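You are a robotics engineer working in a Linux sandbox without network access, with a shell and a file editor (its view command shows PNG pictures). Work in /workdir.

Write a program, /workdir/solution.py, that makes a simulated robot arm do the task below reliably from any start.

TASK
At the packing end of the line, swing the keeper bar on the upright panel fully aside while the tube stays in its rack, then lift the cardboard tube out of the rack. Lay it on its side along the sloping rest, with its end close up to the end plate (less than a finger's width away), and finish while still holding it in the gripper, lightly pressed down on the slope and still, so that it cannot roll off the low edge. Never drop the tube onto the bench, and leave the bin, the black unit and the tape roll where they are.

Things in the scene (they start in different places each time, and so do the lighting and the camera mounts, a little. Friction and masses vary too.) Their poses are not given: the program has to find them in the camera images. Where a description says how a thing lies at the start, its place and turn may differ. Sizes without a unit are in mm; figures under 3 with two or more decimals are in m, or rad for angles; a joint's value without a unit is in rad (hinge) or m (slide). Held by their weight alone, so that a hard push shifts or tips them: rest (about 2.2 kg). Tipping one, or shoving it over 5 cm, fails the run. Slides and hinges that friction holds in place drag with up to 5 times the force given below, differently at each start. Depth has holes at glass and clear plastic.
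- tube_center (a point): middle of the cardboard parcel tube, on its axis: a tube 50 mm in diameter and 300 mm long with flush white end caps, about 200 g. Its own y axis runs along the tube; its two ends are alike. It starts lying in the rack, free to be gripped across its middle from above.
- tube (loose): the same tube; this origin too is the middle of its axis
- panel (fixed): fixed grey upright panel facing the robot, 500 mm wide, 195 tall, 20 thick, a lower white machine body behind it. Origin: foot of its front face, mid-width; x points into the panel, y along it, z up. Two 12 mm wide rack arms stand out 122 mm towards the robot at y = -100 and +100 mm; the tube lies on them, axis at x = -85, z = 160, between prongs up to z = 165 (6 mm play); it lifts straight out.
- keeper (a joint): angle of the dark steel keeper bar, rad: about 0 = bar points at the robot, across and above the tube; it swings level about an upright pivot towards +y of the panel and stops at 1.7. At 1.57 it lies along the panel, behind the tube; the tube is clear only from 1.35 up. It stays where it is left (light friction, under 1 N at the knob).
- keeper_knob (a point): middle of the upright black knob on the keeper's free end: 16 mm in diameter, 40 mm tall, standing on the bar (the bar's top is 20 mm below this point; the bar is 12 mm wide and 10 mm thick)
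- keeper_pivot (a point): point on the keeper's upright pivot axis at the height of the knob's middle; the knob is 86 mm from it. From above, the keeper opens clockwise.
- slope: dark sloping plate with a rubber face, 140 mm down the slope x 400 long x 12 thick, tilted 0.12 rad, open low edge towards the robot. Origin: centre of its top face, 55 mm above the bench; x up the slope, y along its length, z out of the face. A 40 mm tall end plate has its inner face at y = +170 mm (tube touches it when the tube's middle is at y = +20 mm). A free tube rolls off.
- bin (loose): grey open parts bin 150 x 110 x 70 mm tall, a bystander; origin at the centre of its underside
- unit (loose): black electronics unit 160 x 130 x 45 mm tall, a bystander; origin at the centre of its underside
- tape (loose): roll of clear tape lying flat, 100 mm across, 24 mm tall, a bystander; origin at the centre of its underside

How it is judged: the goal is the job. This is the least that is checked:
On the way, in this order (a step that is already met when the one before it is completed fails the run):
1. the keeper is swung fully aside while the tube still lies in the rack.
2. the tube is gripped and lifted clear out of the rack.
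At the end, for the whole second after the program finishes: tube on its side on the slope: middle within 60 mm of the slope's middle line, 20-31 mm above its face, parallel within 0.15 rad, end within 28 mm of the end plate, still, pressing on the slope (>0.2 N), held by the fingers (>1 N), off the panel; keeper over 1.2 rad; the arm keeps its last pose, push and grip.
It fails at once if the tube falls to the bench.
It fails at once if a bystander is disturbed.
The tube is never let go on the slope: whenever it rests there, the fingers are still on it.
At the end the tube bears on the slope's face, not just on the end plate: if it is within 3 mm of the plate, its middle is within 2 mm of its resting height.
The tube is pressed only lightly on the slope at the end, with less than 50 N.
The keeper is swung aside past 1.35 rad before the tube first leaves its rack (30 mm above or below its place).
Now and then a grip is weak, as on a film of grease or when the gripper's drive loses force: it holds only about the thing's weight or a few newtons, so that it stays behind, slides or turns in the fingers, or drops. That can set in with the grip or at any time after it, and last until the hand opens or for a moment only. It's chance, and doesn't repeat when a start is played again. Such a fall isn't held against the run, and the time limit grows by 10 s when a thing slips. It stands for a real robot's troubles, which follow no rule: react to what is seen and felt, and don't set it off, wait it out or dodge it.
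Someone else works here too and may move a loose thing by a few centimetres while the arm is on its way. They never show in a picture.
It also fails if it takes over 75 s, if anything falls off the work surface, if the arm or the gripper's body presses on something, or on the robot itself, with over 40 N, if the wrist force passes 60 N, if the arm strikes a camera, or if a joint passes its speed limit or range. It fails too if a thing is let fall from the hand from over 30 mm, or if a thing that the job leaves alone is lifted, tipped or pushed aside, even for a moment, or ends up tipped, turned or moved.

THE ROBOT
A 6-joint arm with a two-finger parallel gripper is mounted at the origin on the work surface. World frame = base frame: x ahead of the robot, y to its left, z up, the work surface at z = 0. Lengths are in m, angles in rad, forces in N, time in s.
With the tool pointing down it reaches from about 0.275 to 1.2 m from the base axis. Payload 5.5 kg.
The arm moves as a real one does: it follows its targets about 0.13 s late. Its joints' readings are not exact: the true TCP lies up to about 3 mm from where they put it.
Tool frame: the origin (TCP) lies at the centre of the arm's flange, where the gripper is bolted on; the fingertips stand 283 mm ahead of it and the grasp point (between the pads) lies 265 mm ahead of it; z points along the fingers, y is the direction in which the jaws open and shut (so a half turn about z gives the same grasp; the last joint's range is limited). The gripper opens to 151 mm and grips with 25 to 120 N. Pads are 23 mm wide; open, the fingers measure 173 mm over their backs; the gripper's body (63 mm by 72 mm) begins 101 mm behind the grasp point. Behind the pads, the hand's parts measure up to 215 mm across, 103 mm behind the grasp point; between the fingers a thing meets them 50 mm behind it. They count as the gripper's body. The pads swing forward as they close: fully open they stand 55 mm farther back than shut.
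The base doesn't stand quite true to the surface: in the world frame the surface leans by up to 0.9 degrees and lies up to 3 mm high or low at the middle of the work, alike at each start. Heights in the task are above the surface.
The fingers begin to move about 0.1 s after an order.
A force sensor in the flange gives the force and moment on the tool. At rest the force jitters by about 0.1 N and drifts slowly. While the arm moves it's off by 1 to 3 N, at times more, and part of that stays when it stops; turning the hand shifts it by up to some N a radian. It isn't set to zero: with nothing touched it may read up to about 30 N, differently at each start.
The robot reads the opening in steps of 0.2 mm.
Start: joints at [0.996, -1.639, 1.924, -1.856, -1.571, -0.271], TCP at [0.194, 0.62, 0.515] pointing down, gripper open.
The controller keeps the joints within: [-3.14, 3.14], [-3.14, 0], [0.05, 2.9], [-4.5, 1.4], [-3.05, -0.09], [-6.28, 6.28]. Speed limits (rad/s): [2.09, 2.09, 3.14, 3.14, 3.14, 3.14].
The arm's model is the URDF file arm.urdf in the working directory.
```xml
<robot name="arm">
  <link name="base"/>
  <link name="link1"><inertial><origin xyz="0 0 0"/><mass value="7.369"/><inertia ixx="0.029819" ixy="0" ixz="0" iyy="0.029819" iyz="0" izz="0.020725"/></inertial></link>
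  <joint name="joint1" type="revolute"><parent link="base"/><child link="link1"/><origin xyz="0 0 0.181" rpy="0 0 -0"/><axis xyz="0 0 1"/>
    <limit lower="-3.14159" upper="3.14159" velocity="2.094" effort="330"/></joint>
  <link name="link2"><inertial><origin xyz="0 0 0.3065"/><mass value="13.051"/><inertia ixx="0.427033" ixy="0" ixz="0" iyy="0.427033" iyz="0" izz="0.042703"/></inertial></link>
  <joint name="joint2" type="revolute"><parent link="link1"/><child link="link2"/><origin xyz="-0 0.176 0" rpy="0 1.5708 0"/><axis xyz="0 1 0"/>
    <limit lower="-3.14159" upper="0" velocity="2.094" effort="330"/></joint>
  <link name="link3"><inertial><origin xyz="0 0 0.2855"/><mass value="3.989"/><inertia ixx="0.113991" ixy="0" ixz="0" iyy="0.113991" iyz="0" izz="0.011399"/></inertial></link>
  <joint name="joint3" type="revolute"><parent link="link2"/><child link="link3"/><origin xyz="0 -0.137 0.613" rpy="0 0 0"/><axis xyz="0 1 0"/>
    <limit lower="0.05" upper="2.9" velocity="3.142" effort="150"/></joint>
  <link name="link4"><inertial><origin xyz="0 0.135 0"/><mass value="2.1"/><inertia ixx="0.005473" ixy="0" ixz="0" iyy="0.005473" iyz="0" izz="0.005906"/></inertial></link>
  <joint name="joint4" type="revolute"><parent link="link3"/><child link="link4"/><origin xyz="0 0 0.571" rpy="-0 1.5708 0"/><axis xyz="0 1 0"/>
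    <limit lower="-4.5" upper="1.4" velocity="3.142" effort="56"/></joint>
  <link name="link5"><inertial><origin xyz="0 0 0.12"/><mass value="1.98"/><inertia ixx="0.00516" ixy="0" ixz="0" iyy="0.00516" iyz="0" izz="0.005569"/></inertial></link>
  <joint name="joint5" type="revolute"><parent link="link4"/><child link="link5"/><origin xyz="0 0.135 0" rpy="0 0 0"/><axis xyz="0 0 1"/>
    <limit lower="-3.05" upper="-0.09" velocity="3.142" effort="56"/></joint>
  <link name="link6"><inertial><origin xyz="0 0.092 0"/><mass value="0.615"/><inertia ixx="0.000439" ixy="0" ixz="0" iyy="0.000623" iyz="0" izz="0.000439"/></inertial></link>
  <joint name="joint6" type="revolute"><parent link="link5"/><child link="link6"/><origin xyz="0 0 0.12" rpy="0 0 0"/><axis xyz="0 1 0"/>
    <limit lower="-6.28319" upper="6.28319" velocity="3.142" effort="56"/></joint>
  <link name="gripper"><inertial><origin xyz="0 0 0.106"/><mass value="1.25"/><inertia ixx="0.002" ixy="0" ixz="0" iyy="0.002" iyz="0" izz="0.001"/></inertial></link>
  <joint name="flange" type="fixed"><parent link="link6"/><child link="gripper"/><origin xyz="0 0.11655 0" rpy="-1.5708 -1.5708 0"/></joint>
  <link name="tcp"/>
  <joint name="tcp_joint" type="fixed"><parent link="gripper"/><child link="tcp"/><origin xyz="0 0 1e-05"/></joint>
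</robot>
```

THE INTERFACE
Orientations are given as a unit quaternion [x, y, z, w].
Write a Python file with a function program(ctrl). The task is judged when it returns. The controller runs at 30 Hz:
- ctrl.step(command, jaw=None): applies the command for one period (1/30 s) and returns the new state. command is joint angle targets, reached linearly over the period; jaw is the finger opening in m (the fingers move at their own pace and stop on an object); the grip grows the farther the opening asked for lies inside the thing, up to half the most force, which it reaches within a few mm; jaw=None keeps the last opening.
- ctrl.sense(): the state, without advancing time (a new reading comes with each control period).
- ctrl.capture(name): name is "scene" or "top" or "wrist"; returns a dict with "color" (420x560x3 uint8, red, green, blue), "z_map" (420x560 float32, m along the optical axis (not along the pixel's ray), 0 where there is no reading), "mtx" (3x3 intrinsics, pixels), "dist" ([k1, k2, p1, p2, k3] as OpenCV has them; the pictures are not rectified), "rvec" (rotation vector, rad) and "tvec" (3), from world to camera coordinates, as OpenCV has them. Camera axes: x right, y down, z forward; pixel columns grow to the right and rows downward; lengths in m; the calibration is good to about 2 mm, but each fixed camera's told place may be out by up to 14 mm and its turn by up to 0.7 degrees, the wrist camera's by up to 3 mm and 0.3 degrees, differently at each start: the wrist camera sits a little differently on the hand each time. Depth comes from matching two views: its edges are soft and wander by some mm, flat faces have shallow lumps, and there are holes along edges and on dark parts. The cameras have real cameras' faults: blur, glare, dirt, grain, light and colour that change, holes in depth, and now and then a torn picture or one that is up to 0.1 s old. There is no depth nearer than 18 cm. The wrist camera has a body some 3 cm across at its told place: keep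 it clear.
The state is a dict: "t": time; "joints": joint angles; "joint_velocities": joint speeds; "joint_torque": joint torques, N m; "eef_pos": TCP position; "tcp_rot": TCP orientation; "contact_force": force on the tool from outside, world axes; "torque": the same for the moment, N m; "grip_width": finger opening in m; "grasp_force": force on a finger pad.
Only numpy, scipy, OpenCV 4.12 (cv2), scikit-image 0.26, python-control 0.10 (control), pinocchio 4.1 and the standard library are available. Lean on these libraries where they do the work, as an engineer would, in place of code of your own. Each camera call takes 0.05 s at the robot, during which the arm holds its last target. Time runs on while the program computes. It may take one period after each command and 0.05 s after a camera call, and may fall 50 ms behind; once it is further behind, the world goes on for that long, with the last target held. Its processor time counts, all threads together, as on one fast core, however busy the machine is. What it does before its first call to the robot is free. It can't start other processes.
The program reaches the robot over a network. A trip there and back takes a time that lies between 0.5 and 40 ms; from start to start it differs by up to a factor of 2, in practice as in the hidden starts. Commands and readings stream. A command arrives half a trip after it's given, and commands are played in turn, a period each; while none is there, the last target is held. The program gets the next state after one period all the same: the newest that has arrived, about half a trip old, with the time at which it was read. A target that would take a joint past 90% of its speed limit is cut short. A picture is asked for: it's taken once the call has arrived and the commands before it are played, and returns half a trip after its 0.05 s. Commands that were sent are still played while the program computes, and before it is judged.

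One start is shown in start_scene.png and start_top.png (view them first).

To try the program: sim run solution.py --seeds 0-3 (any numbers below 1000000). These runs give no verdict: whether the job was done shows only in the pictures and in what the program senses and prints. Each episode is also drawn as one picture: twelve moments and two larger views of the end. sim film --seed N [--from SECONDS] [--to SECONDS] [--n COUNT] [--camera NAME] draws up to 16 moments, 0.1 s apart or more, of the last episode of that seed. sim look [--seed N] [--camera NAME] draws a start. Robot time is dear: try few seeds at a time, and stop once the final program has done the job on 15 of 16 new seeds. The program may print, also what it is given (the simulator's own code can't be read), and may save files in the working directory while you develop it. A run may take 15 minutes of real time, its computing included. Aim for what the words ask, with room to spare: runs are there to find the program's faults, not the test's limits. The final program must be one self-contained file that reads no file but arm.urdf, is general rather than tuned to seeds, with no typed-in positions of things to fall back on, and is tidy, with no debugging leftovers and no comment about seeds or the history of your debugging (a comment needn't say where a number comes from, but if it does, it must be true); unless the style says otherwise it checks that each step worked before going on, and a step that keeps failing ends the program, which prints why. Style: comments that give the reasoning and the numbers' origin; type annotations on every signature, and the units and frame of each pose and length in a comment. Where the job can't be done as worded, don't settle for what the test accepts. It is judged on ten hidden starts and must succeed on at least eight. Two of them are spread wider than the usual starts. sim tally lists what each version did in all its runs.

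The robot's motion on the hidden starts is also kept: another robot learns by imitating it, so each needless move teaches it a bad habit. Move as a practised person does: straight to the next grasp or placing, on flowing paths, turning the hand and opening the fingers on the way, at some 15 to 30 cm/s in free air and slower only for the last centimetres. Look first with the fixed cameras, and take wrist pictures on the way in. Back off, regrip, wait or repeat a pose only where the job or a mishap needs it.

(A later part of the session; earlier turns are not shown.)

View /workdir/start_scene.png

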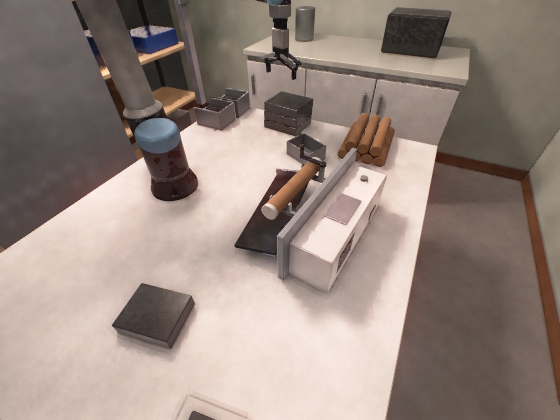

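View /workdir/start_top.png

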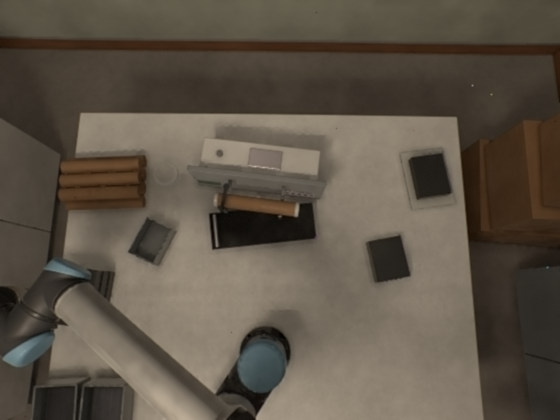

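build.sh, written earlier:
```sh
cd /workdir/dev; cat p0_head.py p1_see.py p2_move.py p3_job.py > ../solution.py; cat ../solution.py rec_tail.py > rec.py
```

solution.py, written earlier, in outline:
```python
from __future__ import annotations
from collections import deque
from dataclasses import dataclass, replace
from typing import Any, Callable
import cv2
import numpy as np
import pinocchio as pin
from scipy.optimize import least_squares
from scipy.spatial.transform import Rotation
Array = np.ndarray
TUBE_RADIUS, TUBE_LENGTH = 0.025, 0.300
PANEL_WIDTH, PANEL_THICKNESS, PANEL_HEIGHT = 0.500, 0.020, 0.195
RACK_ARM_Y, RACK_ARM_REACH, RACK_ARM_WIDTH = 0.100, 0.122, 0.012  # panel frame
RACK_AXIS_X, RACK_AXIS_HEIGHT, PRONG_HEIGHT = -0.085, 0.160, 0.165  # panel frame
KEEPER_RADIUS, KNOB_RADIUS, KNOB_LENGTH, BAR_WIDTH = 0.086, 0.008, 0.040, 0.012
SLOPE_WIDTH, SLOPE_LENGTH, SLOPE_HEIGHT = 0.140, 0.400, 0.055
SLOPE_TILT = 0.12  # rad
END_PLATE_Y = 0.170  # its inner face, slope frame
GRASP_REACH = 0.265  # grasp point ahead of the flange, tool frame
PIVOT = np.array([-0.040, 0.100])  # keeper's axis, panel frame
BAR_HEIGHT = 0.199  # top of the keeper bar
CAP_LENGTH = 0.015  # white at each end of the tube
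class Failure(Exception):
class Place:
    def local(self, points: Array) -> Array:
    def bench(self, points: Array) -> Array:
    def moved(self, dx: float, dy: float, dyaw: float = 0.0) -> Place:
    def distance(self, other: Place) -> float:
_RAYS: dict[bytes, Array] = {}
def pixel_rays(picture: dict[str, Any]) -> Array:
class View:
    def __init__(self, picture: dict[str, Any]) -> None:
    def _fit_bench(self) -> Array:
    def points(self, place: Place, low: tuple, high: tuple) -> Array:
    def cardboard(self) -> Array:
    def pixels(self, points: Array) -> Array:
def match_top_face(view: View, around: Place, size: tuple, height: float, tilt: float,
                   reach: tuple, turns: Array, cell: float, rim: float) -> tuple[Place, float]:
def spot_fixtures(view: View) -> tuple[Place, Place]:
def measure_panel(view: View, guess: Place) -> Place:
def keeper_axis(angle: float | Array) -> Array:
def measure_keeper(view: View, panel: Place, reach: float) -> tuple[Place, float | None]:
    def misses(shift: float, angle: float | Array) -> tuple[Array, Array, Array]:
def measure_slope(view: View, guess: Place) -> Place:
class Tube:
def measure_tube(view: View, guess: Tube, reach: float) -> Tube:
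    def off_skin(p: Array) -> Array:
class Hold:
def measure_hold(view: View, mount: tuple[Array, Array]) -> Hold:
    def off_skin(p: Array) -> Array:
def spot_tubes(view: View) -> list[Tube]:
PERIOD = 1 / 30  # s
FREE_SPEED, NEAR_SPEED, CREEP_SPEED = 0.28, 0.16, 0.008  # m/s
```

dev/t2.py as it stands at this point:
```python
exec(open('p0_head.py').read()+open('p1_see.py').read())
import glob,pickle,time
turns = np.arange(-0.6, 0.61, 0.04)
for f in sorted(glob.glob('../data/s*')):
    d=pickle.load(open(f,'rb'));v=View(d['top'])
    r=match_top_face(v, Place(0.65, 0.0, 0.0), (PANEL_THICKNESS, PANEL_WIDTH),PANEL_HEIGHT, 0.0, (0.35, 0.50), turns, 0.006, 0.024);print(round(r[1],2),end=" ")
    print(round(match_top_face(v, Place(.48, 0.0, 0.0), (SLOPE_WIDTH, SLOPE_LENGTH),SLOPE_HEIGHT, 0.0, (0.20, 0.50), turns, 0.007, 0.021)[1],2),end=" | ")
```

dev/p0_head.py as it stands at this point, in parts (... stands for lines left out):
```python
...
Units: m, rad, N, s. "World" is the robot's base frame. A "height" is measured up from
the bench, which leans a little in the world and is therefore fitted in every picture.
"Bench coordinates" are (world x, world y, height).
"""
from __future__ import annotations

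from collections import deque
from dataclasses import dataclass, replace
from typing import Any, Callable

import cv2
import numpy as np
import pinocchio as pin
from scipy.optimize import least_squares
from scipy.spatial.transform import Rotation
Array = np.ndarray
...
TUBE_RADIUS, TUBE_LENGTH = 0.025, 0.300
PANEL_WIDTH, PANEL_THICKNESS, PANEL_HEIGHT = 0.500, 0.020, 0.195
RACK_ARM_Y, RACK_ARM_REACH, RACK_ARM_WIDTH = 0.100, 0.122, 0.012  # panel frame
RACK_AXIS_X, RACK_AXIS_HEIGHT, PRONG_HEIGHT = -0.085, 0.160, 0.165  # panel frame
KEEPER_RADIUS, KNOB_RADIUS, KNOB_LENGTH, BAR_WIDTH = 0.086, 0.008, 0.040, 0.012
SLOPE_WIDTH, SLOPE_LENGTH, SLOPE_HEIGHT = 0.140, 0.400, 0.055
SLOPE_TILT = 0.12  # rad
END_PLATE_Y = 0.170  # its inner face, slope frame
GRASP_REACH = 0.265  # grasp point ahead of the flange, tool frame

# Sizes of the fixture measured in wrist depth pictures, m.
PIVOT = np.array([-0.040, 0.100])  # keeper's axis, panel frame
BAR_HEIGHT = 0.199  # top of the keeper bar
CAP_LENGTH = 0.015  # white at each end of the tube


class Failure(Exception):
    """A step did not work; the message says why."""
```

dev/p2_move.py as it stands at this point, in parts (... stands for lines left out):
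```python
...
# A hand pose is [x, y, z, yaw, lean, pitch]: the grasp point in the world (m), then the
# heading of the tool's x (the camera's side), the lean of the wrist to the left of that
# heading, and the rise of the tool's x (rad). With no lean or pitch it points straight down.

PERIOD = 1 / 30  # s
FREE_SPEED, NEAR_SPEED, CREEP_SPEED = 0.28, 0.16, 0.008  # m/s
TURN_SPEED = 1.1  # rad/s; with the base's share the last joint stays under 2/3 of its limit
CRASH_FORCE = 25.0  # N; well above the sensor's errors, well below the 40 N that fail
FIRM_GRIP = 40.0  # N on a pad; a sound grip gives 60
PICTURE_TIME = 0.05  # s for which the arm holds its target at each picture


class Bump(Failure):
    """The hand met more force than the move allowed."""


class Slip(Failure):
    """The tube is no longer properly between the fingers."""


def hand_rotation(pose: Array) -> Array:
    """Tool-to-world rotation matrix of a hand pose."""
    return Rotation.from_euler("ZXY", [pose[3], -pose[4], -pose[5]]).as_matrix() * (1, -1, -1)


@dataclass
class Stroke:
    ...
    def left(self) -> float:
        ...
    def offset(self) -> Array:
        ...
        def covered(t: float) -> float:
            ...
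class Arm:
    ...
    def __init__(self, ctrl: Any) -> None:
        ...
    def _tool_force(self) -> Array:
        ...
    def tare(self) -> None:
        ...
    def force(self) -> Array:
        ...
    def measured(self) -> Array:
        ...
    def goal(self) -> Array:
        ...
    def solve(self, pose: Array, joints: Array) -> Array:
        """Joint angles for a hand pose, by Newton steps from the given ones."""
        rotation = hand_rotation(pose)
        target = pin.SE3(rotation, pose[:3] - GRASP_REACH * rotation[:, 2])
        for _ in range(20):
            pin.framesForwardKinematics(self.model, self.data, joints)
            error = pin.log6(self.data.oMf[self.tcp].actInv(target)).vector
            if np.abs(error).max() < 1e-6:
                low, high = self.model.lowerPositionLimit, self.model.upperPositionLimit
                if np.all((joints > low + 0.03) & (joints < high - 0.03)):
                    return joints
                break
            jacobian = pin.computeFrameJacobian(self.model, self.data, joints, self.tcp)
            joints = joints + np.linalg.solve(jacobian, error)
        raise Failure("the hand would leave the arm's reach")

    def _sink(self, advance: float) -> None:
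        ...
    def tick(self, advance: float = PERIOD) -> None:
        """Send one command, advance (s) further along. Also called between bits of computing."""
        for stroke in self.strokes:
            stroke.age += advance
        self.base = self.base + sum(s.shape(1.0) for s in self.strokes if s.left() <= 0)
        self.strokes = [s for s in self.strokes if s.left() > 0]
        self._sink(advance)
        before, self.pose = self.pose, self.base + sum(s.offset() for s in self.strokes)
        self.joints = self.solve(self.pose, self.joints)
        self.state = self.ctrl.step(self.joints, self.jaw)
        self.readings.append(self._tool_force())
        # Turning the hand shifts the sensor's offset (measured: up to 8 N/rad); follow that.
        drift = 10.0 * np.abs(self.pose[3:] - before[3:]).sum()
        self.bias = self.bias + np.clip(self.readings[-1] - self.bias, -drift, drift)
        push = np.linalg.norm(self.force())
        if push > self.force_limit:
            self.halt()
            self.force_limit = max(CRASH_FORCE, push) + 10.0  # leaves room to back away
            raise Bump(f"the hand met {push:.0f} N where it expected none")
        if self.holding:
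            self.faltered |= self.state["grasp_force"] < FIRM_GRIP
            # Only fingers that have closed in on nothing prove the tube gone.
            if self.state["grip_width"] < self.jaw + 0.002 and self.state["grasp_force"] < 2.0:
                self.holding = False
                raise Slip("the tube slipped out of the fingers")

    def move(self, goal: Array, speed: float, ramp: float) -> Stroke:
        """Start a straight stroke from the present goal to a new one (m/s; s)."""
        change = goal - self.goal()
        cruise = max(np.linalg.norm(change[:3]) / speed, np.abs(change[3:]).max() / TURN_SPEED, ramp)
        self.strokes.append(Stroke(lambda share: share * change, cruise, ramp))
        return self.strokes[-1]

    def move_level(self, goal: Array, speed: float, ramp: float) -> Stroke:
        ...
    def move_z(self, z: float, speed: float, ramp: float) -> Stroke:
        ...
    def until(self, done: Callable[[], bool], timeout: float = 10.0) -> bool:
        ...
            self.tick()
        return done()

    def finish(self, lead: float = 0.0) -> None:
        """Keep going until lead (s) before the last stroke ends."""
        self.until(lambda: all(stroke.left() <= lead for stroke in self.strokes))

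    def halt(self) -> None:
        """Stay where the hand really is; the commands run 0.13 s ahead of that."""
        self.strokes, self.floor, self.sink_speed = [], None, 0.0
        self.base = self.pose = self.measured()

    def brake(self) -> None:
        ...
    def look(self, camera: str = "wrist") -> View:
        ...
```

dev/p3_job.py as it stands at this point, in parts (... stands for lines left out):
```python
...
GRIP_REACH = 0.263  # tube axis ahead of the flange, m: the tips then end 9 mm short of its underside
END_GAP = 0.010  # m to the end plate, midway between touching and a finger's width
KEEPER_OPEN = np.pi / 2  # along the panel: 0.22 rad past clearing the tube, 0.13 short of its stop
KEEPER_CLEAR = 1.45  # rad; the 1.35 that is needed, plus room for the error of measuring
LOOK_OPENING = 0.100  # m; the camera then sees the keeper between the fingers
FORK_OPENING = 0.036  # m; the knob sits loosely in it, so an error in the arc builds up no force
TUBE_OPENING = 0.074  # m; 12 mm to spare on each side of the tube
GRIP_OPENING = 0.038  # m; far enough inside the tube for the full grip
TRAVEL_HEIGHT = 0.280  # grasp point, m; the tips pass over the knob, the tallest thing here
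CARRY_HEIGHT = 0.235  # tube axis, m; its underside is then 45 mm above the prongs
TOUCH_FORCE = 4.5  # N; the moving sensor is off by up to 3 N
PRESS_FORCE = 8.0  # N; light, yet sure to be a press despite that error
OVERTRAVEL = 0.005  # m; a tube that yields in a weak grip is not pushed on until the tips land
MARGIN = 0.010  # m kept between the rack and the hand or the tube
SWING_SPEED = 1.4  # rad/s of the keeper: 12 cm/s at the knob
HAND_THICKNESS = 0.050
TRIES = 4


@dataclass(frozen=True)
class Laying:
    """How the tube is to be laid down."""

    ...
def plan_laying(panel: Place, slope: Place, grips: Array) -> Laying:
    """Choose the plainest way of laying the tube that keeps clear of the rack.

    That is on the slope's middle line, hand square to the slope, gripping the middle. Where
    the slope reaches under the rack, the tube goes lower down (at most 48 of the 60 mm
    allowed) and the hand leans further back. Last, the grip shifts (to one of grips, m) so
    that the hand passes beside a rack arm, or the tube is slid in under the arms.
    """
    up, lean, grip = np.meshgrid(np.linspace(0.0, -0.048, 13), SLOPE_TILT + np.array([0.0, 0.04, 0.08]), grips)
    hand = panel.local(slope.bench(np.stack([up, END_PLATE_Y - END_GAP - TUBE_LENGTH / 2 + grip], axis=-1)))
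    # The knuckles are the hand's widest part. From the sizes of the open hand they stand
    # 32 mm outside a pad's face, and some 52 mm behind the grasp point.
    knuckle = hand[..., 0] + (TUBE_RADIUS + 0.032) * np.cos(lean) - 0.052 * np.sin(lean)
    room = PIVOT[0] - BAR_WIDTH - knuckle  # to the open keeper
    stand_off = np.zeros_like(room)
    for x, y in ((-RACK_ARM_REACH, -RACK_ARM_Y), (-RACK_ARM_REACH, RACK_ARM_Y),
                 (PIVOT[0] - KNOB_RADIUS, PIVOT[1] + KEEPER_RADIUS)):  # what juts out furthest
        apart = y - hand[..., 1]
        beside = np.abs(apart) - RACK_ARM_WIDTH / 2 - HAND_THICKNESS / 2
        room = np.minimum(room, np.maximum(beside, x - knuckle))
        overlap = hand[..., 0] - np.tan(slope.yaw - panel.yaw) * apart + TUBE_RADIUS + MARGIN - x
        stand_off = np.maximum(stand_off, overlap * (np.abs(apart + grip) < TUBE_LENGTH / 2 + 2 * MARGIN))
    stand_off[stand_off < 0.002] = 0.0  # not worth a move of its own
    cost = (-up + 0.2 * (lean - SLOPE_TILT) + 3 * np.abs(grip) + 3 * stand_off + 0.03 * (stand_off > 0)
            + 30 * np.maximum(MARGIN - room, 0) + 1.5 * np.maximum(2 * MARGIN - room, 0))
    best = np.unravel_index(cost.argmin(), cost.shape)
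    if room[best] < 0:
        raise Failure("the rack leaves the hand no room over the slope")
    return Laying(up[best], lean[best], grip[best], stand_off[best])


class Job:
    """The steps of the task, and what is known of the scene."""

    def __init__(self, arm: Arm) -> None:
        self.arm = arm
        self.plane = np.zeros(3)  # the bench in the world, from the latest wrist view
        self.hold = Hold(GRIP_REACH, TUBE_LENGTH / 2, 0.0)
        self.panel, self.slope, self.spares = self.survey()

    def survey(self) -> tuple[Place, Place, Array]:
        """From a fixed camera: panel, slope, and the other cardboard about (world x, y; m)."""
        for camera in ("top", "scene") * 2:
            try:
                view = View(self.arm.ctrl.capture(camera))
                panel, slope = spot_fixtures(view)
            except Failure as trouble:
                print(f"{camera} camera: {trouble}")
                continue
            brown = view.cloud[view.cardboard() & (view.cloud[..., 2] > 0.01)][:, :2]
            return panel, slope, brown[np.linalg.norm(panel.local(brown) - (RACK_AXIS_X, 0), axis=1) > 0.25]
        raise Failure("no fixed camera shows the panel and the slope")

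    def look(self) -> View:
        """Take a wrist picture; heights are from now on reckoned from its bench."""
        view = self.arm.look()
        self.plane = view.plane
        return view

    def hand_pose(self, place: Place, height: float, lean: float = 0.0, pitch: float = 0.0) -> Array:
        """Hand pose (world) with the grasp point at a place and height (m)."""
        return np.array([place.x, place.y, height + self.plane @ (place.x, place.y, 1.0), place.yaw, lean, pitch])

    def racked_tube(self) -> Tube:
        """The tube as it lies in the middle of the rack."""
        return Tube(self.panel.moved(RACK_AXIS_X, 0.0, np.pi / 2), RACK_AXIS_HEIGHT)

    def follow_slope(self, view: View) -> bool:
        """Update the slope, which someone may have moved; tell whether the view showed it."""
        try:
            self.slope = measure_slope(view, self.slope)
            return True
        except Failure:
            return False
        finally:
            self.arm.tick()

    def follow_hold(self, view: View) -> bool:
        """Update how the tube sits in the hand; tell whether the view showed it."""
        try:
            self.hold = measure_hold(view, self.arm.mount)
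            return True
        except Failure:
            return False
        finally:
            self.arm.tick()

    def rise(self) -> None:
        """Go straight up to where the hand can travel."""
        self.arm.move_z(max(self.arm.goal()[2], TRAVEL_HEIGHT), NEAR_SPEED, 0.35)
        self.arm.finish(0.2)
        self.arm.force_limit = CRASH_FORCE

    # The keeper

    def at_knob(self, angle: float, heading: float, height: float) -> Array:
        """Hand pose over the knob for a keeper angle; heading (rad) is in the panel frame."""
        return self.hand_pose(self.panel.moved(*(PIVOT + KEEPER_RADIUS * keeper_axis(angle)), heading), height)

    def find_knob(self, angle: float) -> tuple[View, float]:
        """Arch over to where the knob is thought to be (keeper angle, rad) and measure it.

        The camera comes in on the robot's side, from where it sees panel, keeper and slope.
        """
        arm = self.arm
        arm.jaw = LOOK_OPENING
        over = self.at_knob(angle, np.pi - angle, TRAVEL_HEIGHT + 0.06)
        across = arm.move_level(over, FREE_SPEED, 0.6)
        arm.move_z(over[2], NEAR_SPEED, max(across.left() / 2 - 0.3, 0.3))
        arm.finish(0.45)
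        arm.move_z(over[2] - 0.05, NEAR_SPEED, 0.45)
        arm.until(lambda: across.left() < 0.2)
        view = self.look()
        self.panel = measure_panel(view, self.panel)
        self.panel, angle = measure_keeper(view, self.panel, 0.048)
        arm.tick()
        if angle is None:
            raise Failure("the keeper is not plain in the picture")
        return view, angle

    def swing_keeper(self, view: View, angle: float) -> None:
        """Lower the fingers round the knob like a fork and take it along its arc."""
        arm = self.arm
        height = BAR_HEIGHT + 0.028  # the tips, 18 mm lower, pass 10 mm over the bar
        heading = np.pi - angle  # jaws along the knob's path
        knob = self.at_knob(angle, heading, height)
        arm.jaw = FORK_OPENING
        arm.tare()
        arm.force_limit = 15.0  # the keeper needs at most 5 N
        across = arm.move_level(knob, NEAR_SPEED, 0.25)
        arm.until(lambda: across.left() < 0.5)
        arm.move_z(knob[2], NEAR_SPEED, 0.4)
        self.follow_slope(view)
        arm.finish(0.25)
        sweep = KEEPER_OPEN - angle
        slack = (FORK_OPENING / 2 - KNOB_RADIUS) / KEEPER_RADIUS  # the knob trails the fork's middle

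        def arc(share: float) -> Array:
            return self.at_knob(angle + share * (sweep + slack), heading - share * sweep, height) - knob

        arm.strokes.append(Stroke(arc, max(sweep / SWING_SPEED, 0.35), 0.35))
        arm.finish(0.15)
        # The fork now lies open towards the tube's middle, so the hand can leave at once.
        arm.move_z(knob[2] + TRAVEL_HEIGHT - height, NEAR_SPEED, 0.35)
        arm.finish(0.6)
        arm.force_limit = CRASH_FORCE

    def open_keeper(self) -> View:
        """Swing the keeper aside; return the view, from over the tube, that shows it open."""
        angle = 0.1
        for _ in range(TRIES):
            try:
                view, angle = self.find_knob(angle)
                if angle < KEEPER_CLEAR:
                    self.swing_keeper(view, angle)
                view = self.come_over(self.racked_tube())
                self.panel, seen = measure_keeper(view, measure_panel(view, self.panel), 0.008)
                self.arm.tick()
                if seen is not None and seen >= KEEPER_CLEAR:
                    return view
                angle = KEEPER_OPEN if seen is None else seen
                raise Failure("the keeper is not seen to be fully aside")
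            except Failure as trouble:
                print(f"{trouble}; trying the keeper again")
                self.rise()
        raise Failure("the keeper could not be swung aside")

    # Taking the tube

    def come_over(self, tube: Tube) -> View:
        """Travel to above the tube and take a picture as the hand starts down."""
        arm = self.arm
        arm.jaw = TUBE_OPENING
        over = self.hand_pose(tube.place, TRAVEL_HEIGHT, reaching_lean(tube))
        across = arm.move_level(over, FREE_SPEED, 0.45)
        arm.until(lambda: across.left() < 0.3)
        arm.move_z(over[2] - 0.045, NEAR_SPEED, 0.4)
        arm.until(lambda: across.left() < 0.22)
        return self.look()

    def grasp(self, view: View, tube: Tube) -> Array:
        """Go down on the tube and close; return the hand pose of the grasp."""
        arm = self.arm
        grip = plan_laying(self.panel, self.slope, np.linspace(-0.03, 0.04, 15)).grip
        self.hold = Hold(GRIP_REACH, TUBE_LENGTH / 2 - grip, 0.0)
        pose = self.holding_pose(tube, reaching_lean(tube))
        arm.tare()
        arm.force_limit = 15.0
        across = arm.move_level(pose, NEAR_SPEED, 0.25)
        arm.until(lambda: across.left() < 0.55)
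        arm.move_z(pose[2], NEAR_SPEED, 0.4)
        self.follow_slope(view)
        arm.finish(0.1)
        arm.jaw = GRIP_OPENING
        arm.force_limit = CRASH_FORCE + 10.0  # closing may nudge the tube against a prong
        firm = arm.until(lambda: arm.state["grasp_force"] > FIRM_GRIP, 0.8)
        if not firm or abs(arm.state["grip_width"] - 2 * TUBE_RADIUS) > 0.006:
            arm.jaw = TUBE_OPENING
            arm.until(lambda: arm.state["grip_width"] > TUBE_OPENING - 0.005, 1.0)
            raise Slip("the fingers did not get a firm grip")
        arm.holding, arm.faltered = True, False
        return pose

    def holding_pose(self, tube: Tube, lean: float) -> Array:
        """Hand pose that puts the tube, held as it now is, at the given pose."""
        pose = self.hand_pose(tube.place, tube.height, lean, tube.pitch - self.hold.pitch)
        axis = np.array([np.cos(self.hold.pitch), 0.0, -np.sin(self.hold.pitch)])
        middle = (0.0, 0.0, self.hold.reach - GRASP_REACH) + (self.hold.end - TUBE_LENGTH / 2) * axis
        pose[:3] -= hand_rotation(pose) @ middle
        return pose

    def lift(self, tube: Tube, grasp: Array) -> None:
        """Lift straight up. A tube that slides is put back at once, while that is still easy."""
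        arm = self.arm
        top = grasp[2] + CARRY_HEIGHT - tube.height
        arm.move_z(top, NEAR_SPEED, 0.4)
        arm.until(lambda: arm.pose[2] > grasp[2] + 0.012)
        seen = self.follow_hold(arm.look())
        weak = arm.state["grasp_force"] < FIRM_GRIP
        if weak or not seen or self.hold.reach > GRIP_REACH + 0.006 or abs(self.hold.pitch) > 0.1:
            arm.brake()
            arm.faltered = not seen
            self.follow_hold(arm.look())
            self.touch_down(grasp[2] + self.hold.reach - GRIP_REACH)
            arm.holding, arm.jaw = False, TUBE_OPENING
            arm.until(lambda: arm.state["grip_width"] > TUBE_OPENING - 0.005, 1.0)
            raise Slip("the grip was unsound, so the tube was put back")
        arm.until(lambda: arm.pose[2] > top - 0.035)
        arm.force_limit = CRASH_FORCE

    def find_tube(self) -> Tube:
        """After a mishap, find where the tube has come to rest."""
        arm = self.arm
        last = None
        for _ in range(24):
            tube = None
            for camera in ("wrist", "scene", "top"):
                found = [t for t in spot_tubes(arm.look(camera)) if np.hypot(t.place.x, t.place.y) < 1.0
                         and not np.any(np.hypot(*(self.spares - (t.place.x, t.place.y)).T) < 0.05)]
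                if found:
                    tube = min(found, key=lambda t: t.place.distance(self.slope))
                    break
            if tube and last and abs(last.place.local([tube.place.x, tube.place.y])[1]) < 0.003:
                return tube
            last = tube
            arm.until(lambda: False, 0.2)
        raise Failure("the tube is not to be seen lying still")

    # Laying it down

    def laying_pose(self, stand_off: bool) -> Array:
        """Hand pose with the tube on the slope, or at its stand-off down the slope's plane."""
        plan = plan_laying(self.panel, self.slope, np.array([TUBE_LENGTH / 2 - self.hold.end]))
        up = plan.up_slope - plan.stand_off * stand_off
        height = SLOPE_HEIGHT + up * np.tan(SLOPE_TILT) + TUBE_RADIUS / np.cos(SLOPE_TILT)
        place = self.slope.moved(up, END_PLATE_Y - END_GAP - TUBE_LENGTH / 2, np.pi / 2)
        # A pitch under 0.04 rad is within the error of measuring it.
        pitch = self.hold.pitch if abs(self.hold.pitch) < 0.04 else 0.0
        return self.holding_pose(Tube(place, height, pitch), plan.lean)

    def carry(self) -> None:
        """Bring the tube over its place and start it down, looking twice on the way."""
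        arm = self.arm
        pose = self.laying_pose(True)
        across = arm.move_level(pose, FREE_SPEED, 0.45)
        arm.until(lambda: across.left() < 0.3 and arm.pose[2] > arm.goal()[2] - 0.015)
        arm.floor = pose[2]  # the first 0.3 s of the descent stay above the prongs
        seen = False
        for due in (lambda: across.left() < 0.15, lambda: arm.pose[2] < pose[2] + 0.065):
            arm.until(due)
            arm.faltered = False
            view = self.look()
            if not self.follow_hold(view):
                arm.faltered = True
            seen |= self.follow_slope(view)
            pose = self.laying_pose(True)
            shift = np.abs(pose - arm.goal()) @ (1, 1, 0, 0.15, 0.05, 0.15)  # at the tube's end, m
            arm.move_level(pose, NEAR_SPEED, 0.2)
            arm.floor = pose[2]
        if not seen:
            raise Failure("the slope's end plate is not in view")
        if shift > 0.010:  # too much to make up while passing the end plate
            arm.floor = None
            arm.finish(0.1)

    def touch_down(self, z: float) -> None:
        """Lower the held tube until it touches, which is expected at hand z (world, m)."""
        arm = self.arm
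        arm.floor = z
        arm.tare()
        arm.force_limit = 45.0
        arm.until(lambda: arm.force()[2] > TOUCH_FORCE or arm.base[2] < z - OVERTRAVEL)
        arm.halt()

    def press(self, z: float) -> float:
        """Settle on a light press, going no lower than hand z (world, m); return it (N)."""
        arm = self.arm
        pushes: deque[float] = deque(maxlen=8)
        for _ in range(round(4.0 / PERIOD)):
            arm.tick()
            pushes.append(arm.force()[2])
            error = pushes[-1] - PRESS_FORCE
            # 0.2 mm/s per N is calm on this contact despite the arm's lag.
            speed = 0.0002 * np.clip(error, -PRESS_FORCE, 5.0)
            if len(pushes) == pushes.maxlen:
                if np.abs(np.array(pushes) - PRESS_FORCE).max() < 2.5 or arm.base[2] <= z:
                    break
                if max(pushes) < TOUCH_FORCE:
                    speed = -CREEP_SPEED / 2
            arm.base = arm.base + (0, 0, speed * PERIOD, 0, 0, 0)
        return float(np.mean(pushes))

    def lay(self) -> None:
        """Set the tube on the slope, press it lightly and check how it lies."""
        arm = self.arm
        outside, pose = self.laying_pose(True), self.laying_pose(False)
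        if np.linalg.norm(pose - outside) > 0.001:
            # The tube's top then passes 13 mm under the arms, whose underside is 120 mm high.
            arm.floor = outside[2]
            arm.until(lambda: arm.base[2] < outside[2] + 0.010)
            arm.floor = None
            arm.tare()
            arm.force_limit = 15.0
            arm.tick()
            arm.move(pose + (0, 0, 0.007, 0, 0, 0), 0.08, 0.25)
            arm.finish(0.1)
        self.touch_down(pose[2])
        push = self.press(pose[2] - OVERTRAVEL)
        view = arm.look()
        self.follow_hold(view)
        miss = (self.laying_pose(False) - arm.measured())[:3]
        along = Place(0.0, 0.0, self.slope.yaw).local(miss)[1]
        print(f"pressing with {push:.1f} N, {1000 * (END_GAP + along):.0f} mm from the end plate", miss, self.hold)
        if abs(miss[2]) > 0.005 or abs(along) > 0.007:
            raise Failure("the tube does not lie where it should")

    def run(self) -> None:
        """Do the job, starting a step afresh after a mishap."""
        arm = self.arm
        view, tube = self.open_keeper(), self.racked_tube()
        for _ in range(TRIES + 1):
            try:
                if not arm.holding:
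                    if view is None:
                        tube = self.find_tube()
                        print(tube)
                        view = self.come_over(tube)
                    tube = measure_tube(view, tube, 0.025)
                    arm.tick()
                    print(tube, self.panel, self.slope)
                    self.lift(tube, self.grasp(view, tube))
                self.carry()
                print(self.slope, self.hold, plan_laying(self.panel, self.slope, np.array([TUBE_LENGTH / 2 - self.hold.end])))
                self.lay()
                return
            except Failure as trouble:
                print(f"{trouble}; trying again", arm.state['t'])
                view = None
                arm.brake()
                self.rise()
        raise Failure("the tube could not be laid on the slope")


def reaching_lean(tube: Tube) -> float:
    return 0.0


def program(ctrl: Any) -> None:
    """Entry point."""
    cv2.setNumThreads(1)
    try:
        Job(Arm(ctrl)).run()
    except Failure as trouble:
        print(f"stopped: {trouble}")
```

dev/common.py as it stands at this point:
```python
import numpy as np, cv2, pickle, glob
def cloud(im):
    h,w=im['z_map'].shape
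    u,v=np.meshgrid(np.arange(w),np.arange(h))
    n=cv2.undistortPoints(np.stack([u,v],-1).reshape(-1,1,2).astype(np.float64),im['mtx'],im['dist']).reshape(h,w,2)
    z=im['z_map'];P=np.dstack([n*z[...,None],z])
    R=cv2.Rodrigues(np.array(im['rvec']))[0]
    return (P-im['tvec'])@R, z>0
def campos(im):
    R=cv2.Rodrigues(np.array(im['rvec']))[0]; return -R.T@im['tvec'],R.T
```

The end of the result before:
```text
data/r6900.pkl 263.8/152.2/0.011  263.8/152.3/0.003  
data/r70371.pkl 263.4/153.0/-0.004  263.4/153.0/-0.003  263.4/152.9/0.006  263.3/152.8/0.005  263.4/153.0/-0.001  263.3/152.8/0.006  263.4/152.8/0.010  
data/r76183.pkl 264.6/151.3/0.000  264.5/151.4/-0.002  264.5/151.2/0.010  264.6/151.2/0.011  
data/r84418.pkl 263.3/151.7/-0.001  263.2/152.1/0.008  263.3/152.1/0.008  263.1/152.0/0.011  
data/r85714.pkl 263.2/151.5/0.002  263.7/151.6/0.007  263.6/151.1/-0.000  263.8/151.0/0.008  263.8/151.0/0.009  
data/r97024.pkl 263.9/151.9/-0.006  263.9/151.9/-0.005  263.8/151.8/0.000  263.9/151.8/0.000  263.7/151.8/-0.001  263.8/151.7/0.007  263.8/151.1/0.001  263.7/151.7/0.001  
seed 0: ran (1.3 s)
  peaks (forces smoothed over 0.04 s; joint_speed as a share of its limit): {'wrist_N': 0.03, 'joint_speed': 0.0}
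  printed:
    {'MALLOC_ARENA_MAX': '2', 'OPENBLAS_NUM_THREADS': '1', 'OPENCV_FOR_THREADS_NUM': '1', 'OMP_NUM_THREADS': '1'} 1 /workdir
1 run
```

```bash
cd /workdir/dev; python3 - <<'E'
s=open('p0_head.py').read().replace('CAP_LENGTH = 0.015','CAP_LENGTH = 0.013').replace("from dataclasses import dataclass, replace","from dataclasses import dataclass").replace("measured in wrist depth pictures","measured in wrist pictures");open('p0_head.py','w').write(s)
s=open('p2_move.py').read()
i=s.index("        if self.holding:\n");j=s.index("    def move(self")
s=s[:i]+'''        if self.holding:
            self.faltered |= self.state["grasp_force"] < FIRM_GRIP
            # The tube is gone if the pads have felt nothing for two readings.
            if max(self.state["grasp_force"], last_grasp) < 1.0:
                self.holding = False
                self.floor, self.sink_speed = None, 0.0  # or the tips would land on it
                raise Failure("the tube slipped out of the fingers")

'''+s[j:]
s=s.replace("        self.state = self.ctrl.step(","        last_grasp = self.state[\"grasp_force\"]\n        self.state = self.ctrl.step(")
i=s.index("class Bump");j=s.index("def hand_rotation");s=s[:i]+s[j:]
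s=s.replace("raise Bump","raise Failure")
s=s.replace('''    def halt(self)''','''    def wait(self, time: float) -> None:
        """Keep going for a time, s."""
        self.until(lambda: False, time)

    def halt(self)''')
s=s.replace("        for _ in range(20):\n            pin.frames","        if np.hypot(*target.translation[:2]) < INNER_REACH - 0.03:\n            raise Failure(\"the hand would come too near the arm's shoulder\")\n        for _ in range(20):\n            pin.frames")
s=s.replace("CRASH_FORCE = 25.0","INNER_REACH = 0.275  # m from the base axis, given for the tool pointing down\nCRASH_FORCE = 25.0")
open('p2_move.py','w').write(s)

s=open('p3_job.py').read()
i=s.index("    # Taking the tube")
s=s[:i]+'''    # Taking the tube

    def holding_pose(self, tube: Tube, lean: float = 0.0) -> Array:
        """Hand pose (world) that has the tube, held as self.hold says, at the given pose."""
        pitch = np.clip(tube.pitch - self.hold.pitch, -MOST_PITCH, MOST_PITCH)
        pose = self.hand_pose(tube.place, tube.height, lean, pitch)
        axis = np.array([np.cos(self.hold.pitch), 0.0, -np.sin(self.hold.pitch)])
        middle = (0.0, 0.0, self.hold.reach - GRASP_REACH) + (self.hold.end - TUBE_LENGTH / 2) * axis
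        pose[:3] -= hand_rotation(pose) @ middle
        return pose

    def come_over(self, tube: Tube) -> View:
        """Travel to above the tube and take a picture as the hand starts down."""
        arm = self.arm
        arm.jaw = TUBE_OPENING
        across = arm.move_level(self.hand_pose(tube.place, TRAVEL_HEIGHT), FREE_SPEED, 0.45)
        arm.until(lambda: across.left() < 0.3)
        arm.move_z(TRAVEL_HEIGHT - 0.045, NEAR_SPEED, 0.4)
        arm.until(lambda: across.left() < 0.2)
        return self.look()

    def close(self) -> bool:
        """Close on the tube; tell whether the grip is firm and as wide as the tube."""
        arm = self.arm
        arm.jaw = GRIP_OPENING
        arm.force_limit = CRASH_FORCE + 10.0  # closing may nudge the tube against a prong
        firm = arm.until(lambda: arm.state["grasp_force"] > FIRM_GRIP, 0.7)
        arm.holding = firm and abs(arm.state["grip_width"] - 2 * TUBE_RADIUS) < 0.006
        arm.faltered = False
        return arm.holding

    def release(self) -> None:
        """Open the fingers on a tube that is lying down."""
        self.arm.holding, self.arm.jaw = False, TUBE_OPENING
        self.arm.until(lambda: self.arm.state["grip_width"] > TUBE_OPENING - 0.005, 1.0)

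    def lift(self, tube: Tube, grasp: Array) -> bool:
        """Lift straight up from the grasp pose (world); tell whether the grip is sound.

        A tube that slides or turns is put back at once, while it is still over its bed.
        """
        arm = self.arm
        top = grasp[2] + CARRY_HEIGHT - tube.height
        arm.move_z(top, NEAR_SPEED, 0.4)
        arm.until(lambda: arm.pose[2] > grasp[2] + 0.022)
        self.follow_hold(arm.look())
        slid = self.hold.reach > GRIP_REACH + 0.007 or abs(self.hold.pitch) > 0.1
        if slid or arm.state["grasp_force"] < FIRM_GRIP:
            arm.brake()
            arm.faltered = not self.follow_hold(arm.look())
            self.touch_down(grasp[2] + self.hold.reach - GRIP_REACH)
            return False
        arm.until(lambda: arm.pose[2] > top - 0.035)
        arm.force_limit = CRASH_FORCE
        return True

    def take(self, view: View, guess: Tube) -> None:
        """Go down on the tube seen in the view, grip it and lift it."""
        arm = self.arm
        tube = measure_tube(view, guess, 0.025)
        arm.tick()
        grips = np.linspace(-0.03, 0.04, 15)  # further back, its end would leave the picture
        if not self.in_rack(tube):
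            grips = np.array([grip for grip in grips if fingers_fit(view, tube, grip)])
            if not grips.size:
                raise Failure("there is no room for the fingers beside the tube")
        hold = self.hold = Hold(GRIP_REACH, TUBE_LENGTH / 2 - plan_laying(self.panel, self.slope, grips).grip, 0.0)
        grasp = self.holding_pose(tube)
        arm.tare()
        arm.force_limit = 15.0
        across = arm.move_level(grasp, NEAR_SPEED, 0.25)
        arm.until(lambda: across.left() < 0.55)
        arm.move_z(grasp[2], NEAR_SPEED, 0.4)
        self.follow_slope(view)
        for _ in range(TRIES):
            arm.finish(0.1)  # the fingers take 0.1 s to start
            if self.close() and self.lift(tube, grasp):
                return
            print("the grip is unsound; gripping again")
            self.release()
            self.hold = hold
            arm.move(grasp, NEAR_SPEED, 0.15)
        raise Failure("no sound grip on the tube")

    # After a drop

    def in_rack(self, tube: Tube) -> bool:
        """Whether the tube lies between the prongs."""
        x = self.panel.local([tube.place.x, tube.place.y])[0]
        return abs(x - RACK_AXIS_X) < 0.02 and abs(tube.height - RACK_AXIS_HEIGHT) < 0.015

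    def find_tube(self) -> Tube:
        """Watch for the tube until it has stopped rolling."""
        last = None
        for _ in range(20):
            tube = None
            for camera in ("wrist", "scene", "top"):
                found = [t for t in spot_tubes(self.arm.look(camera)) if np.hypot(t.place.x, t.place.y) < 1.0
                         and not np.any(np.hypot(*(self.spares - (t.place.x, t.place.y)).T) < 0.05)]
                if found:
                    tube = min(found, key=lambda t: t.place.distance(self.slope))
                    break
            if tube and self.in_rack(tube):
                return self.racked_tube()
            if tube and last and abs(last.place.local([tube.place.x, tube.place.y])[1]) < 0.003:
                return tube
            last = tube
            self.arm.wait(0.2)
        raise Failure("the tube is not to be seen lying still")

    def draw_out(self, guess: Tube) -> Tube:
        """Fetch a tube that has rolled up to the base to where it can be gripped from above.

        The hand takes it 45 mm from its outer end, where the round base leaves room for a
        finger, and slants outwards so that the wrist stays clear of the shoulder.
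        """
        arm = self.arm
        outer = np.copysign(1.0, -guess.place.local([0.0, 0.0])[0])
        self.hold = Hold(GRIP_REACH, TUBE_LENGTH / 2 - outer * 0.105, outer * MOST_PITCH)
        back = np.r_[-0.10 * hand_rotation(self.holding_pose(guess))[:, 2], 0.0, 0.0, 0.0]
        arm.jaw = TUBE_OPENING
        arm.move(self.holding_pose(guess) + back, NEAR_SPEED, 0.5)
        arm.finish()
        tube = measure_tube(self.look(), guess, 0.03)
        arm.tare()
        arm.force_limit = 15.0
        arm.move(self.holding_pose(tube) + back / 2, NEAR_SPEED, 0.3)
        arm.finish(0.3)
        arm.move(self.holding_pose(tube), NEAR_SPEED, 0.3)
        arm.finish(0.1)
        try:
            if not self.close():
                raise Failure("no sound grip on the tube's end")
            y = np.clip(tube.place.y, -0.1, 0.1)
            tube = Tube(Place(np.sqrt((INNER_REACH + 0.01) ** 2 - y**2), y, self.slope.yaw + np.pi / 2), TUBE_RADIUS)
            pose = self.holding_pose(tube)
            arm.move_z(pose[2] + 0.010, NEAR_SPEED, 0.15)
            arm.finish(0.15)
            arm.move_level(pose, NEAR_SPEED, 0.4)
            arm.finish(0.2)
            self.touch_down(pose[2])
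        finally:
            self.release()  # it is never more than 10 mm above the bench
        self.rise()
        return tube

    # Laying it down

    def laying_pose(self, stand_off: bool) -> Array:
        """Hand pose (world) with the tube on the slope, or at its stand-off down the slope."""
        plan = plan_laying(self.panel, self.slope, np.array([TUBE_LENGTH / 2 - self.hold.end]))
        up = plan.up_slope - plan.stand_off * stand_off
        height = SLOPE_HEIGHT + up * np.tan(SLOPE_TILT) + TUBE_RADIUS / np.cos(SLOPE_TILT)
        place = self.slope.moved(up, END_PLATE_Y - END_GAP - TUBE_LENGTH / 2, np.pi / 2)
        # A pitch in the hand under 0.025 rad may be only the error of measuring it.
        pitch = self.hold.pitch if abs(self.hold.pitch) < 0.025 else 0.0
        return self.holding_pose(Tube(place, height, pitch), plan.lean)

'''+s[s.index("    def carry(self"):s.index("    def lay(self")]+'''    def lay(self) -> None:
        """Set the tube on the slope, press it lightly and check how it lies."""
        arm = self.arm
        skim = np.array([0.0, 0.0, 0.007, 0.0, 0.0, 0.0])
        outside, pose = self.laying_pose(True), self.laying_pose(False)
        if not np.allclose(pose, outside):
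            # Skimming in, the tube's top passes 13 mm under the arms (measured: 120 mm high).
            arm.floor = outside[2]
            arm.until(lambda: arm.base[2] < outside[2] + 0.010)
            arm.floor = None
            arm.tare()
            arm.force_limit = 15.0
            arm.tick()
            arm.move(pose + skim, NEAR_SPEED / 2, 0.25)
            arm.finish(0.1)
        for _ in range(TRIES):
            self.touch_down(pose[2])
            push = self.press(pose[2] - OVERTRAVEL)
            reach = self.hold.reach
            self.follow_hold(arm.look())
            # In a weak grip the slope pushes the tube up the pads instead of building a force.
            if push < TOUCH_FORCE and self.hold.reach > reach - 0.002:
                pose[2] -= OVERTRAVEL
                continue
            pose = self.laying_pose(False)
            _, along, above = Place(0.0, 0.0, self.slope.yaw).local((arm.measured() - pose)[:3])
            if abs(along) < 0.006 and above < 0.006 and arm.state["grasp_force"] > 1.0:
                print(f"done: pressing with {push:.0f} N, {1000 * (END_GAP - along):.0f} mm from the end plate")
                return
            print("the tube has shifted in the fingers; setting it down again")
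            arm.move_z(max(arm.goal()[2], pose[2]) + skim[2], NEAR_SPEED, 0.15)
            arm.finish(0.1)
            arm.move_level(pose, NEAR_SPEED / 2, 0.25)
            arm.finish(0.1)
        raise Failure("the tube does not come to lie properly on the slope")

    def back_off(self) -> None:
        """After a mishap, stop and go up, first drawing a held tube out from under the rack."""
        arm = self.arm
        arm.brake()
        if arm.holding and arm.pose[2] < self.laying_pose(True)[2] + 0.015:
            arm.move_z(arm.pose[2] + 0.004, NEAR_SPEED, 0.15)
            arm.finish(0.1)
            arm.move_level(self.laying_pose(True), NEAR_SPEED / 2, 0.25)
            arm.finish(0.1)
        self.rise()

    def run(self) -> None:
        """Do the job, taking it up again from wherever a mishap has left the tube."""
        view: View | None = self.open_keeper()
        tube = self.racked_tube()
        for _ in range(TRIES):
            try:
                if not self.arm.holding:
                    if view is None:
                        tube = self.find_tube()
                        if np.hypot(tube.place.x, tube.place.y) < INNER_REACH - 0.01:
                            tube = self.draw_out(tube)
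                        view = self.come_over(tube)
                    self.take(view, tube)
                self.carry()
                self.lay()
                return
            except Failure as trouble:
                print(f"{trouble}; backing off")
                view = None
                self.back_off()
        raise Failure("the tube could not be laid on the slope")


def program(ctrl: Any) -> None:
    """Do the job, or print why it had to be given up."""
    try:
        Job(Arm(ctrl)).run()
    except Failure as trouble:
        print(f"stopped: {trouble}")
'''
s=s.replace('''class Job:''','''def fingers_fit(view: View, tube: Tube, grip: float) -> bool:
    """Whether the open fingers find free space beside the tube, grip (m) from its middle."""
    outer = TUBE_OPENING / 2 + 0.014  # a finger is 11 mm thick
    points = view.points(tube.place, (grip - 0.02, -outer, tube.height - 0.012),
                         (grip + 0.02, outer, tube.height + 0.05))
    return np.count_nonzero(np.abs(points[:, 1]) > TUBE_RADIUS + 0.010) < 25


class Job:''')
s=s.replace("HAND_THICKNESS = 0.050\n","HAND_THICKNESS = 0.050  # m across the finger linkage, tool x; an upper estimate from pictures\nMOST_PITCH = 0.55  # rad between hand and tube; beyond it the tube meets the hand between the fingers\n")
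open('p3_job.py','w').write(s)
s=open('rec_tail.py').read()
s+='''
def _wrap(name):
    f=globals()[name]
    def g(*a):
        r=f(*a);print('   ',name,_fmt(r));return r
    globals()[name]=g
def _fmt(r):
    import re
    return re.sub(r'-?\\d+\\.\\d+(e-?\\d+)?',lambda m:'%.4f'%float(m.group()),str(r))
for _n in ('measure_keeper','measure_tube','measure_slope','measure_hold'):_wrap(_n)
_lay=Job.lay
def _l(s):
    print('    plan',_fmt(plan_laying(s.panel,s.slope,np.array([.15-s.hold.end]))),'rel',s.panel.local(s.slope.bench([0,.01])));_lay(s)
    print('    final',_fmt(s.arm.measured()-s.laying_pose(False)),s.arm.force(),s.arm.state['grasp_force'])
Job.lay=_l
'''
s=s.replace("dt>.055","dt>.09")
open('rec_tail.py','w').write(s)
E
sh build.sh
cat > t7.py <<'E'
# offline self-collision check of draw_out with a rough capsule model
import sys,os;os.chdir('/workdir');sys.path.insert(0,'/workdir')
from solution import *
a=Arm.__new__(Arm);a.model=pin.buildModelFromUrdf('arm.urdf');a.data=a.model.createData();a.tcp=a.model.getFrameId('tcp')
j=Job.__new__(Job);j.plane=np.zeros(3)
def seg(P,A,B):
    d=B-A;t=np.clip((P-A)@d/(d@d),0,1);return np.linalg.norm(P-A-t[:,None]*d,axis=1)
H=np.array([(x*sx,y*sy,z) for x,y,z in((.012,.048,.275),(.025,.069,.205),(.032,.04,.16),(.04,.04,.05),(.045,.045,-.05)) for sx in(-1,1) for sy in (-1,1)]+[(.1,-.022,.061)])
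for y0 in (-.1,-.05,-.01,.01,.05,.1):
  for yaw in (0,):
    r=.13;az=np.arcsin(y0/.2);g=Tube(Place(r*np.cos(az),r*np.sin(az),np.pi/2+az),.025);g=Tube(g.place.moved(np.sign(y0)*.01,0),.025)
    o=np.sign(y0);j.hold=Hold(.263,.15-o*.105,o*.55);G=j.holding_pose(g);back=np.r_[-.1*hand_rotation(G)[:,2],0,0,0]
    y=g.place.y;E=j.holding_pose(Tube(Place(np.sqrt(.285**2-y*y),y,np.pi/2),.025));U=E.copy();U[2]=.28
    W=[np.array([.46,0,.28,1.57,.12,0]),G+back,G,E,U,np.array([np.sqrt(.285**2-y*y),y,.28,1.57,0,0])];q=np.array([-.4,-1.6,1.9,-1.86,-1.57,-1.9]);out=[]
    try:
      for A,B in zip(W,W[1:]):
        m=9;dq=0;T=max(np.linalg.norm((B-A)[:3])/.16,.3)
        for k,u in enumerate(np.linspace(0,1,30)):
            qn=a.solve(A+(B-A)*u,q);dq=max(dq,abs(qn-q).max()*29/T*(k>0));q=qn;P=H@a.data.oMf[a.tcp].rotation.T+a.data.oMf[a.tcp].translation
            o2=a.data.oMi[2];S=np.array([0,0,.181]);ax=a.data.oMi[1].rotation[:,1]
            base=np.where(P[:,2]<.1,np.hypot(*P[:,:2].T)-.105,9)
            m=min(m,base.min(),(seg(P,S*0,S)-.085).min(),(seg(P,S,S+ax*.2)-.085).min(),(seg(P,o2.translation,o2.act(np.array([0,0,.613])))-.06).min())
        out.append((round(m,3),round(dq,1)))
    except Failure as e:out.append(e)
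    print(y0,[str(x).replace('np.float64','') for x in out])
E
python3 t7.py
```

```text
-0.1 ['((-0.009), (0.8))', '((0.023), (0.3))', '((0.023), (0.7))', '((0.128), (0.4))', '((0.118), (1.3))']
-0.05 ['((0.022), (0.7))', '((0.023), (0.3))', '((0.023), (0.7))', '((0.106), (0.4))', '((0.108), (1.5))']
-0.01 ['((0.041), (0.6))', '((0.023), (0.3))', '((0.023), (0.6))', '((0.087), (0.5))', '((0.097), (1.6))']
0.01 ['((0.08), (0.7))', '((0.023), (0.4))', '((0.023), (0.4))', '((0.147), (0.5))', '((0.115), (1.9))']
0.05 ['((0.073), (0.7))', '((0.023), (0.4))', '((0.023), (0.5))', '((0.159), (0.5))', '((0.114), (1.9))']
0.1 ['((0.057), (0.8))', '((0.023), (0.4))', '((0.023), (0.6))', '((0.174), (0.5))', '((0.113), (2.0))']
```

```bash
cd /workdir/dev; python3 - <<'E'
s=open('p3_job.py').read()
s=s.replace('''        arm.move(self.holding_pose(guess) + back, NEAR_SPEED, 0.5)
        arm.finish()
''','''        ready = self.holding_pose(guess) + back
        wide = np.r_[0.08 * ready[:2] / np.hypot(*ready[:2]), 0.02, 0.0, 0.0, 0.0]  # round the shoulder
        arm.move(ready + wide, NEAR_SPEED, 0.5)
        arm.finish(0.5)
        arm.move(ready, NEAR_SPEED, 0.5)
        arm.finish(0.1)
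''')
open('p3_job.py','w').write(s)
E
echo "mk dropE 1.3 0.3" >> build.sh; sh build.sh; cd ..; sim run dev/dropD.py --seeds 3;  sim run dev/dropE.py --seeds 2,6
```

```text
seed 3: ran (29.0 s, 0.05 s of it while the program computed)
  peaks (forces smoothed over 0.04 s; joint_speed as a share of its limit): {'wrist_N': 15.56, 'joint_speed': 0.61}; upsets: ['rest was moved 25 mm at 3.8 s']
  printed:
        measure_keeper (Place(x=0.6998, y=-0.1534, yaw=0.0012), 0.1779)
        measure_slope Place(x=0.4761, y=-0.0519, yaw=-0.0400)
        measure_keeper (Place(x=0.6995, y=-0.1515, yaw=-0.0014), 1.5599)
        measure_tube Tube(place=Place(x=0.6143, y=-0.1524, yaw=1.5648), height=0.1596, pitch=-0.0023)
        measure_slope Place(x=0.4650, y=-0.0290, yaw=-0.0400)
        measure_hold Hold(reach=0.2637, end=0.1496, pitch=0.0064)
        measure_hold Hold(reach=0.2637, end=0.1497, pitch=-0.0004)
        measure_slope Place(x=0.4610, y=-0.0301, yaw=-0.0400)
    the tube slipped out of the fingers; backing off
        measure_tube Tube(place=Place(x=0.1186, y=-0.0220, yaw=1.5191), height=0.0247, pitch=0.0015)
        measure_tube Tube(place=Place(x=0.2838, y=-0.0190, yaw=1.5291), height=0.0245, pitch=-0.0000)
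        measure_slope Place(x=0.4587, y=-0.0356, yaw=-0.0400)
        measure_hold Hold(reach=0.2635, end=0.1522, pitch=0.0010)
        measure_hold Hold(reach=0.2634, end=0.1528, pitch=-0.0003)
        measure_slope Place(x=0.4609, y=-0.0310, yaw=-0.0400)
        measure_hold Hold(reach=0.2635, end=0.1527, pitch=0.0076)
        measure_slope Place(x=0.4609, y=-0.0306, yaw=-0.0400)
        plan Laying(up_slope=0.0000, lean=0.1200, grip=-0.0027, stand_off=0.0000) rel [-0.2384  0.1306]
        measure_hold Hold(reach=0.2634, end=0.1526, pitch=0.0116)
    done: pressing with 8 N, 10 mm from the end plate
        final [-0.     -0.0001 -0.0002  0.     -0.     -0.0001] [-4.1399  1.0971  8.2854] 62.938039898872375
    rec 6900
seed 3 drawn, picture: /workdir/pics/film_55_3.png
1 run
seed 2: ran (30.02 s, 0.15 s of it while the program computed)
  peaks (forces smoothed over 0.04 s; joint_speed as a share of its limit): {'wrist_N': 15.44, 'joint_speed': 0.9}; upsets: ['rest was moved 19 mm at 9.2 s']
  printed:
    cpu 0.16 0.25
        measure_keeper (Place(x=0.7155, y=-0.0684, yaw=-0.1184), 0.0432)
        measure_slope Place(x=0.5240, y=0.0460, yaw=-0.0400)
        measure_keeper (Place(x=0.7149, y=-0.0737, yaw=-0.1195), 1.5719)
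        measure_tube Tube(place=Place(x=0.6320, y=-0.0547, yaw=1.4434), height=0.1594, pitch=-0.0014)
        measure_slope Place(x=0.5239, y=0.0430, yaw=-0.0400)
        measure_hold Hold(reach=0.2638, end=0.1491, pitch=0.0012)
        measure_hold Hold(reach=0.2639, end=0.1492, pitch=0.0013)
    the tube slipped out of the fingers; backing off
        measure_tube Tube(place=Place(x=0.1152, y=0.0335, yaw=1.6172), height=0.0246, pitch=0.0006)
        measure_tube Tube(place=Place(x=0.2881, y=0.0103, yaw=1.5348), height=0.0245, pitch=0.0018)
        measure_slope Place(x=0.5359, y=0.0422, yaw=-0.0400)
        measure_hold Hold(reach=0.2642, end=0.1500, pitch=-0.0042)
        measure_hold Hold(reach=0.2642, end=0.1500, pitch=-0.0059)
        measure_slope Place(x=0.5381, y=0.0470, yaw=-0.0400)
        measure_hold Hold(reach=0.2642, end=0.1498, pitch=0.0047)
        measure_slope Place(x=0.5381, y=0.0469, yaw=-0.0400)
        plan Laying(up_slope=0.0000, lean=0.1200, grip=0.0002, stand_off=0.0000) rel [-0.1908  0.1087]
        measure_hold Hold(reach=0.2641, end=0.1497, pitch=0.0100)
    done: pressing with 8 N, 10 mm from the end plate
        final [ 0.     -0.0001 -0.0005 -0.      0.     -0.0001] [-2.9637  0.6327  8.4591] 62.85253331065178
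    rec 97024
seed 6: ran (28.72 s, 0.28 s of it while the program computed)
  peaks (forces smoothed over 0.04 s; joint_speed as a share of its limit): {'wrist_N': 14.83, 'joint_speed': 0.89}
  printed:
    cpu 0.224 0.2583
        measure_keeper (Place(x=0.6865, y=-0.0889, yaw=-0.0479), 0.1519)
        measure_slope Place(x=0.4360, y=0.0320, yaw=-0.1500)
        measure_keeper (Place(x=0.6872, y=-0.0888, yaw=-0.0487), 1.5609)
        measure_tube Tube(place=Place(x=0.6042, y=-0.0797, yaw=1.5207), height=0.1595, pitch=-0.0007)
        measure_slope Place(x=0.4379, y=0.0315, yaw=-0.1500)
        measure_hold Hold(reach=0.2637, end=0.1484, pitch=0.0014)
    the tube slipped out of the fingers; backing off
        measure_tube Tube(place=Place(x=0.1144, y=0.0782, yaw=1.6047), height=0.0245, pitch=0.0008)
        measure_tube Tube(place=Place(x=0.2743, y=0.0569, yaw=1.4191), height=0.0246, pitch=-0.0013)
        measure_slope Place(x=0.4336, y=0.0298, yaw=-0.1500)
        measure_hold Hold(reach=0.2637, end=0.1504, pitch=-0.0010)
        measure_hold Hold(reach=0.2637, end=0.1504, pitch=0.0002)
        measure_slope Place(x=0.4337, y=0.0304, yaw=-0.1500)
        measure_hold Hold(reach=0.2639, end=0.1503, pitch=0.0085)
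        measure_slope Place(x=0.4336, y=0.0299, yaw=-0.1500)
        plan Laying(up_slope=0.0000, lean=0.1200, grip=-0.0003, stand_off=0.0000) rel [-0.2581  0.1162]
        measure_hold Hold(reach=0.2638, end=0.1503, pitch=0.0075)
    done: pressing with 8 N, 10 mm from the end plate
        final [ 0.0001 -0.     -0.0004  0.      0.0002 -0.    ] [-4.2811  1.2945  8.6029] 62.89194256067276
    rec 85373
seed 2 drawn, picture: /workdir/pics/film_57_2.png
seed 6 drawn, picture: /workdir/pics/film_57_6.png
2 run
```

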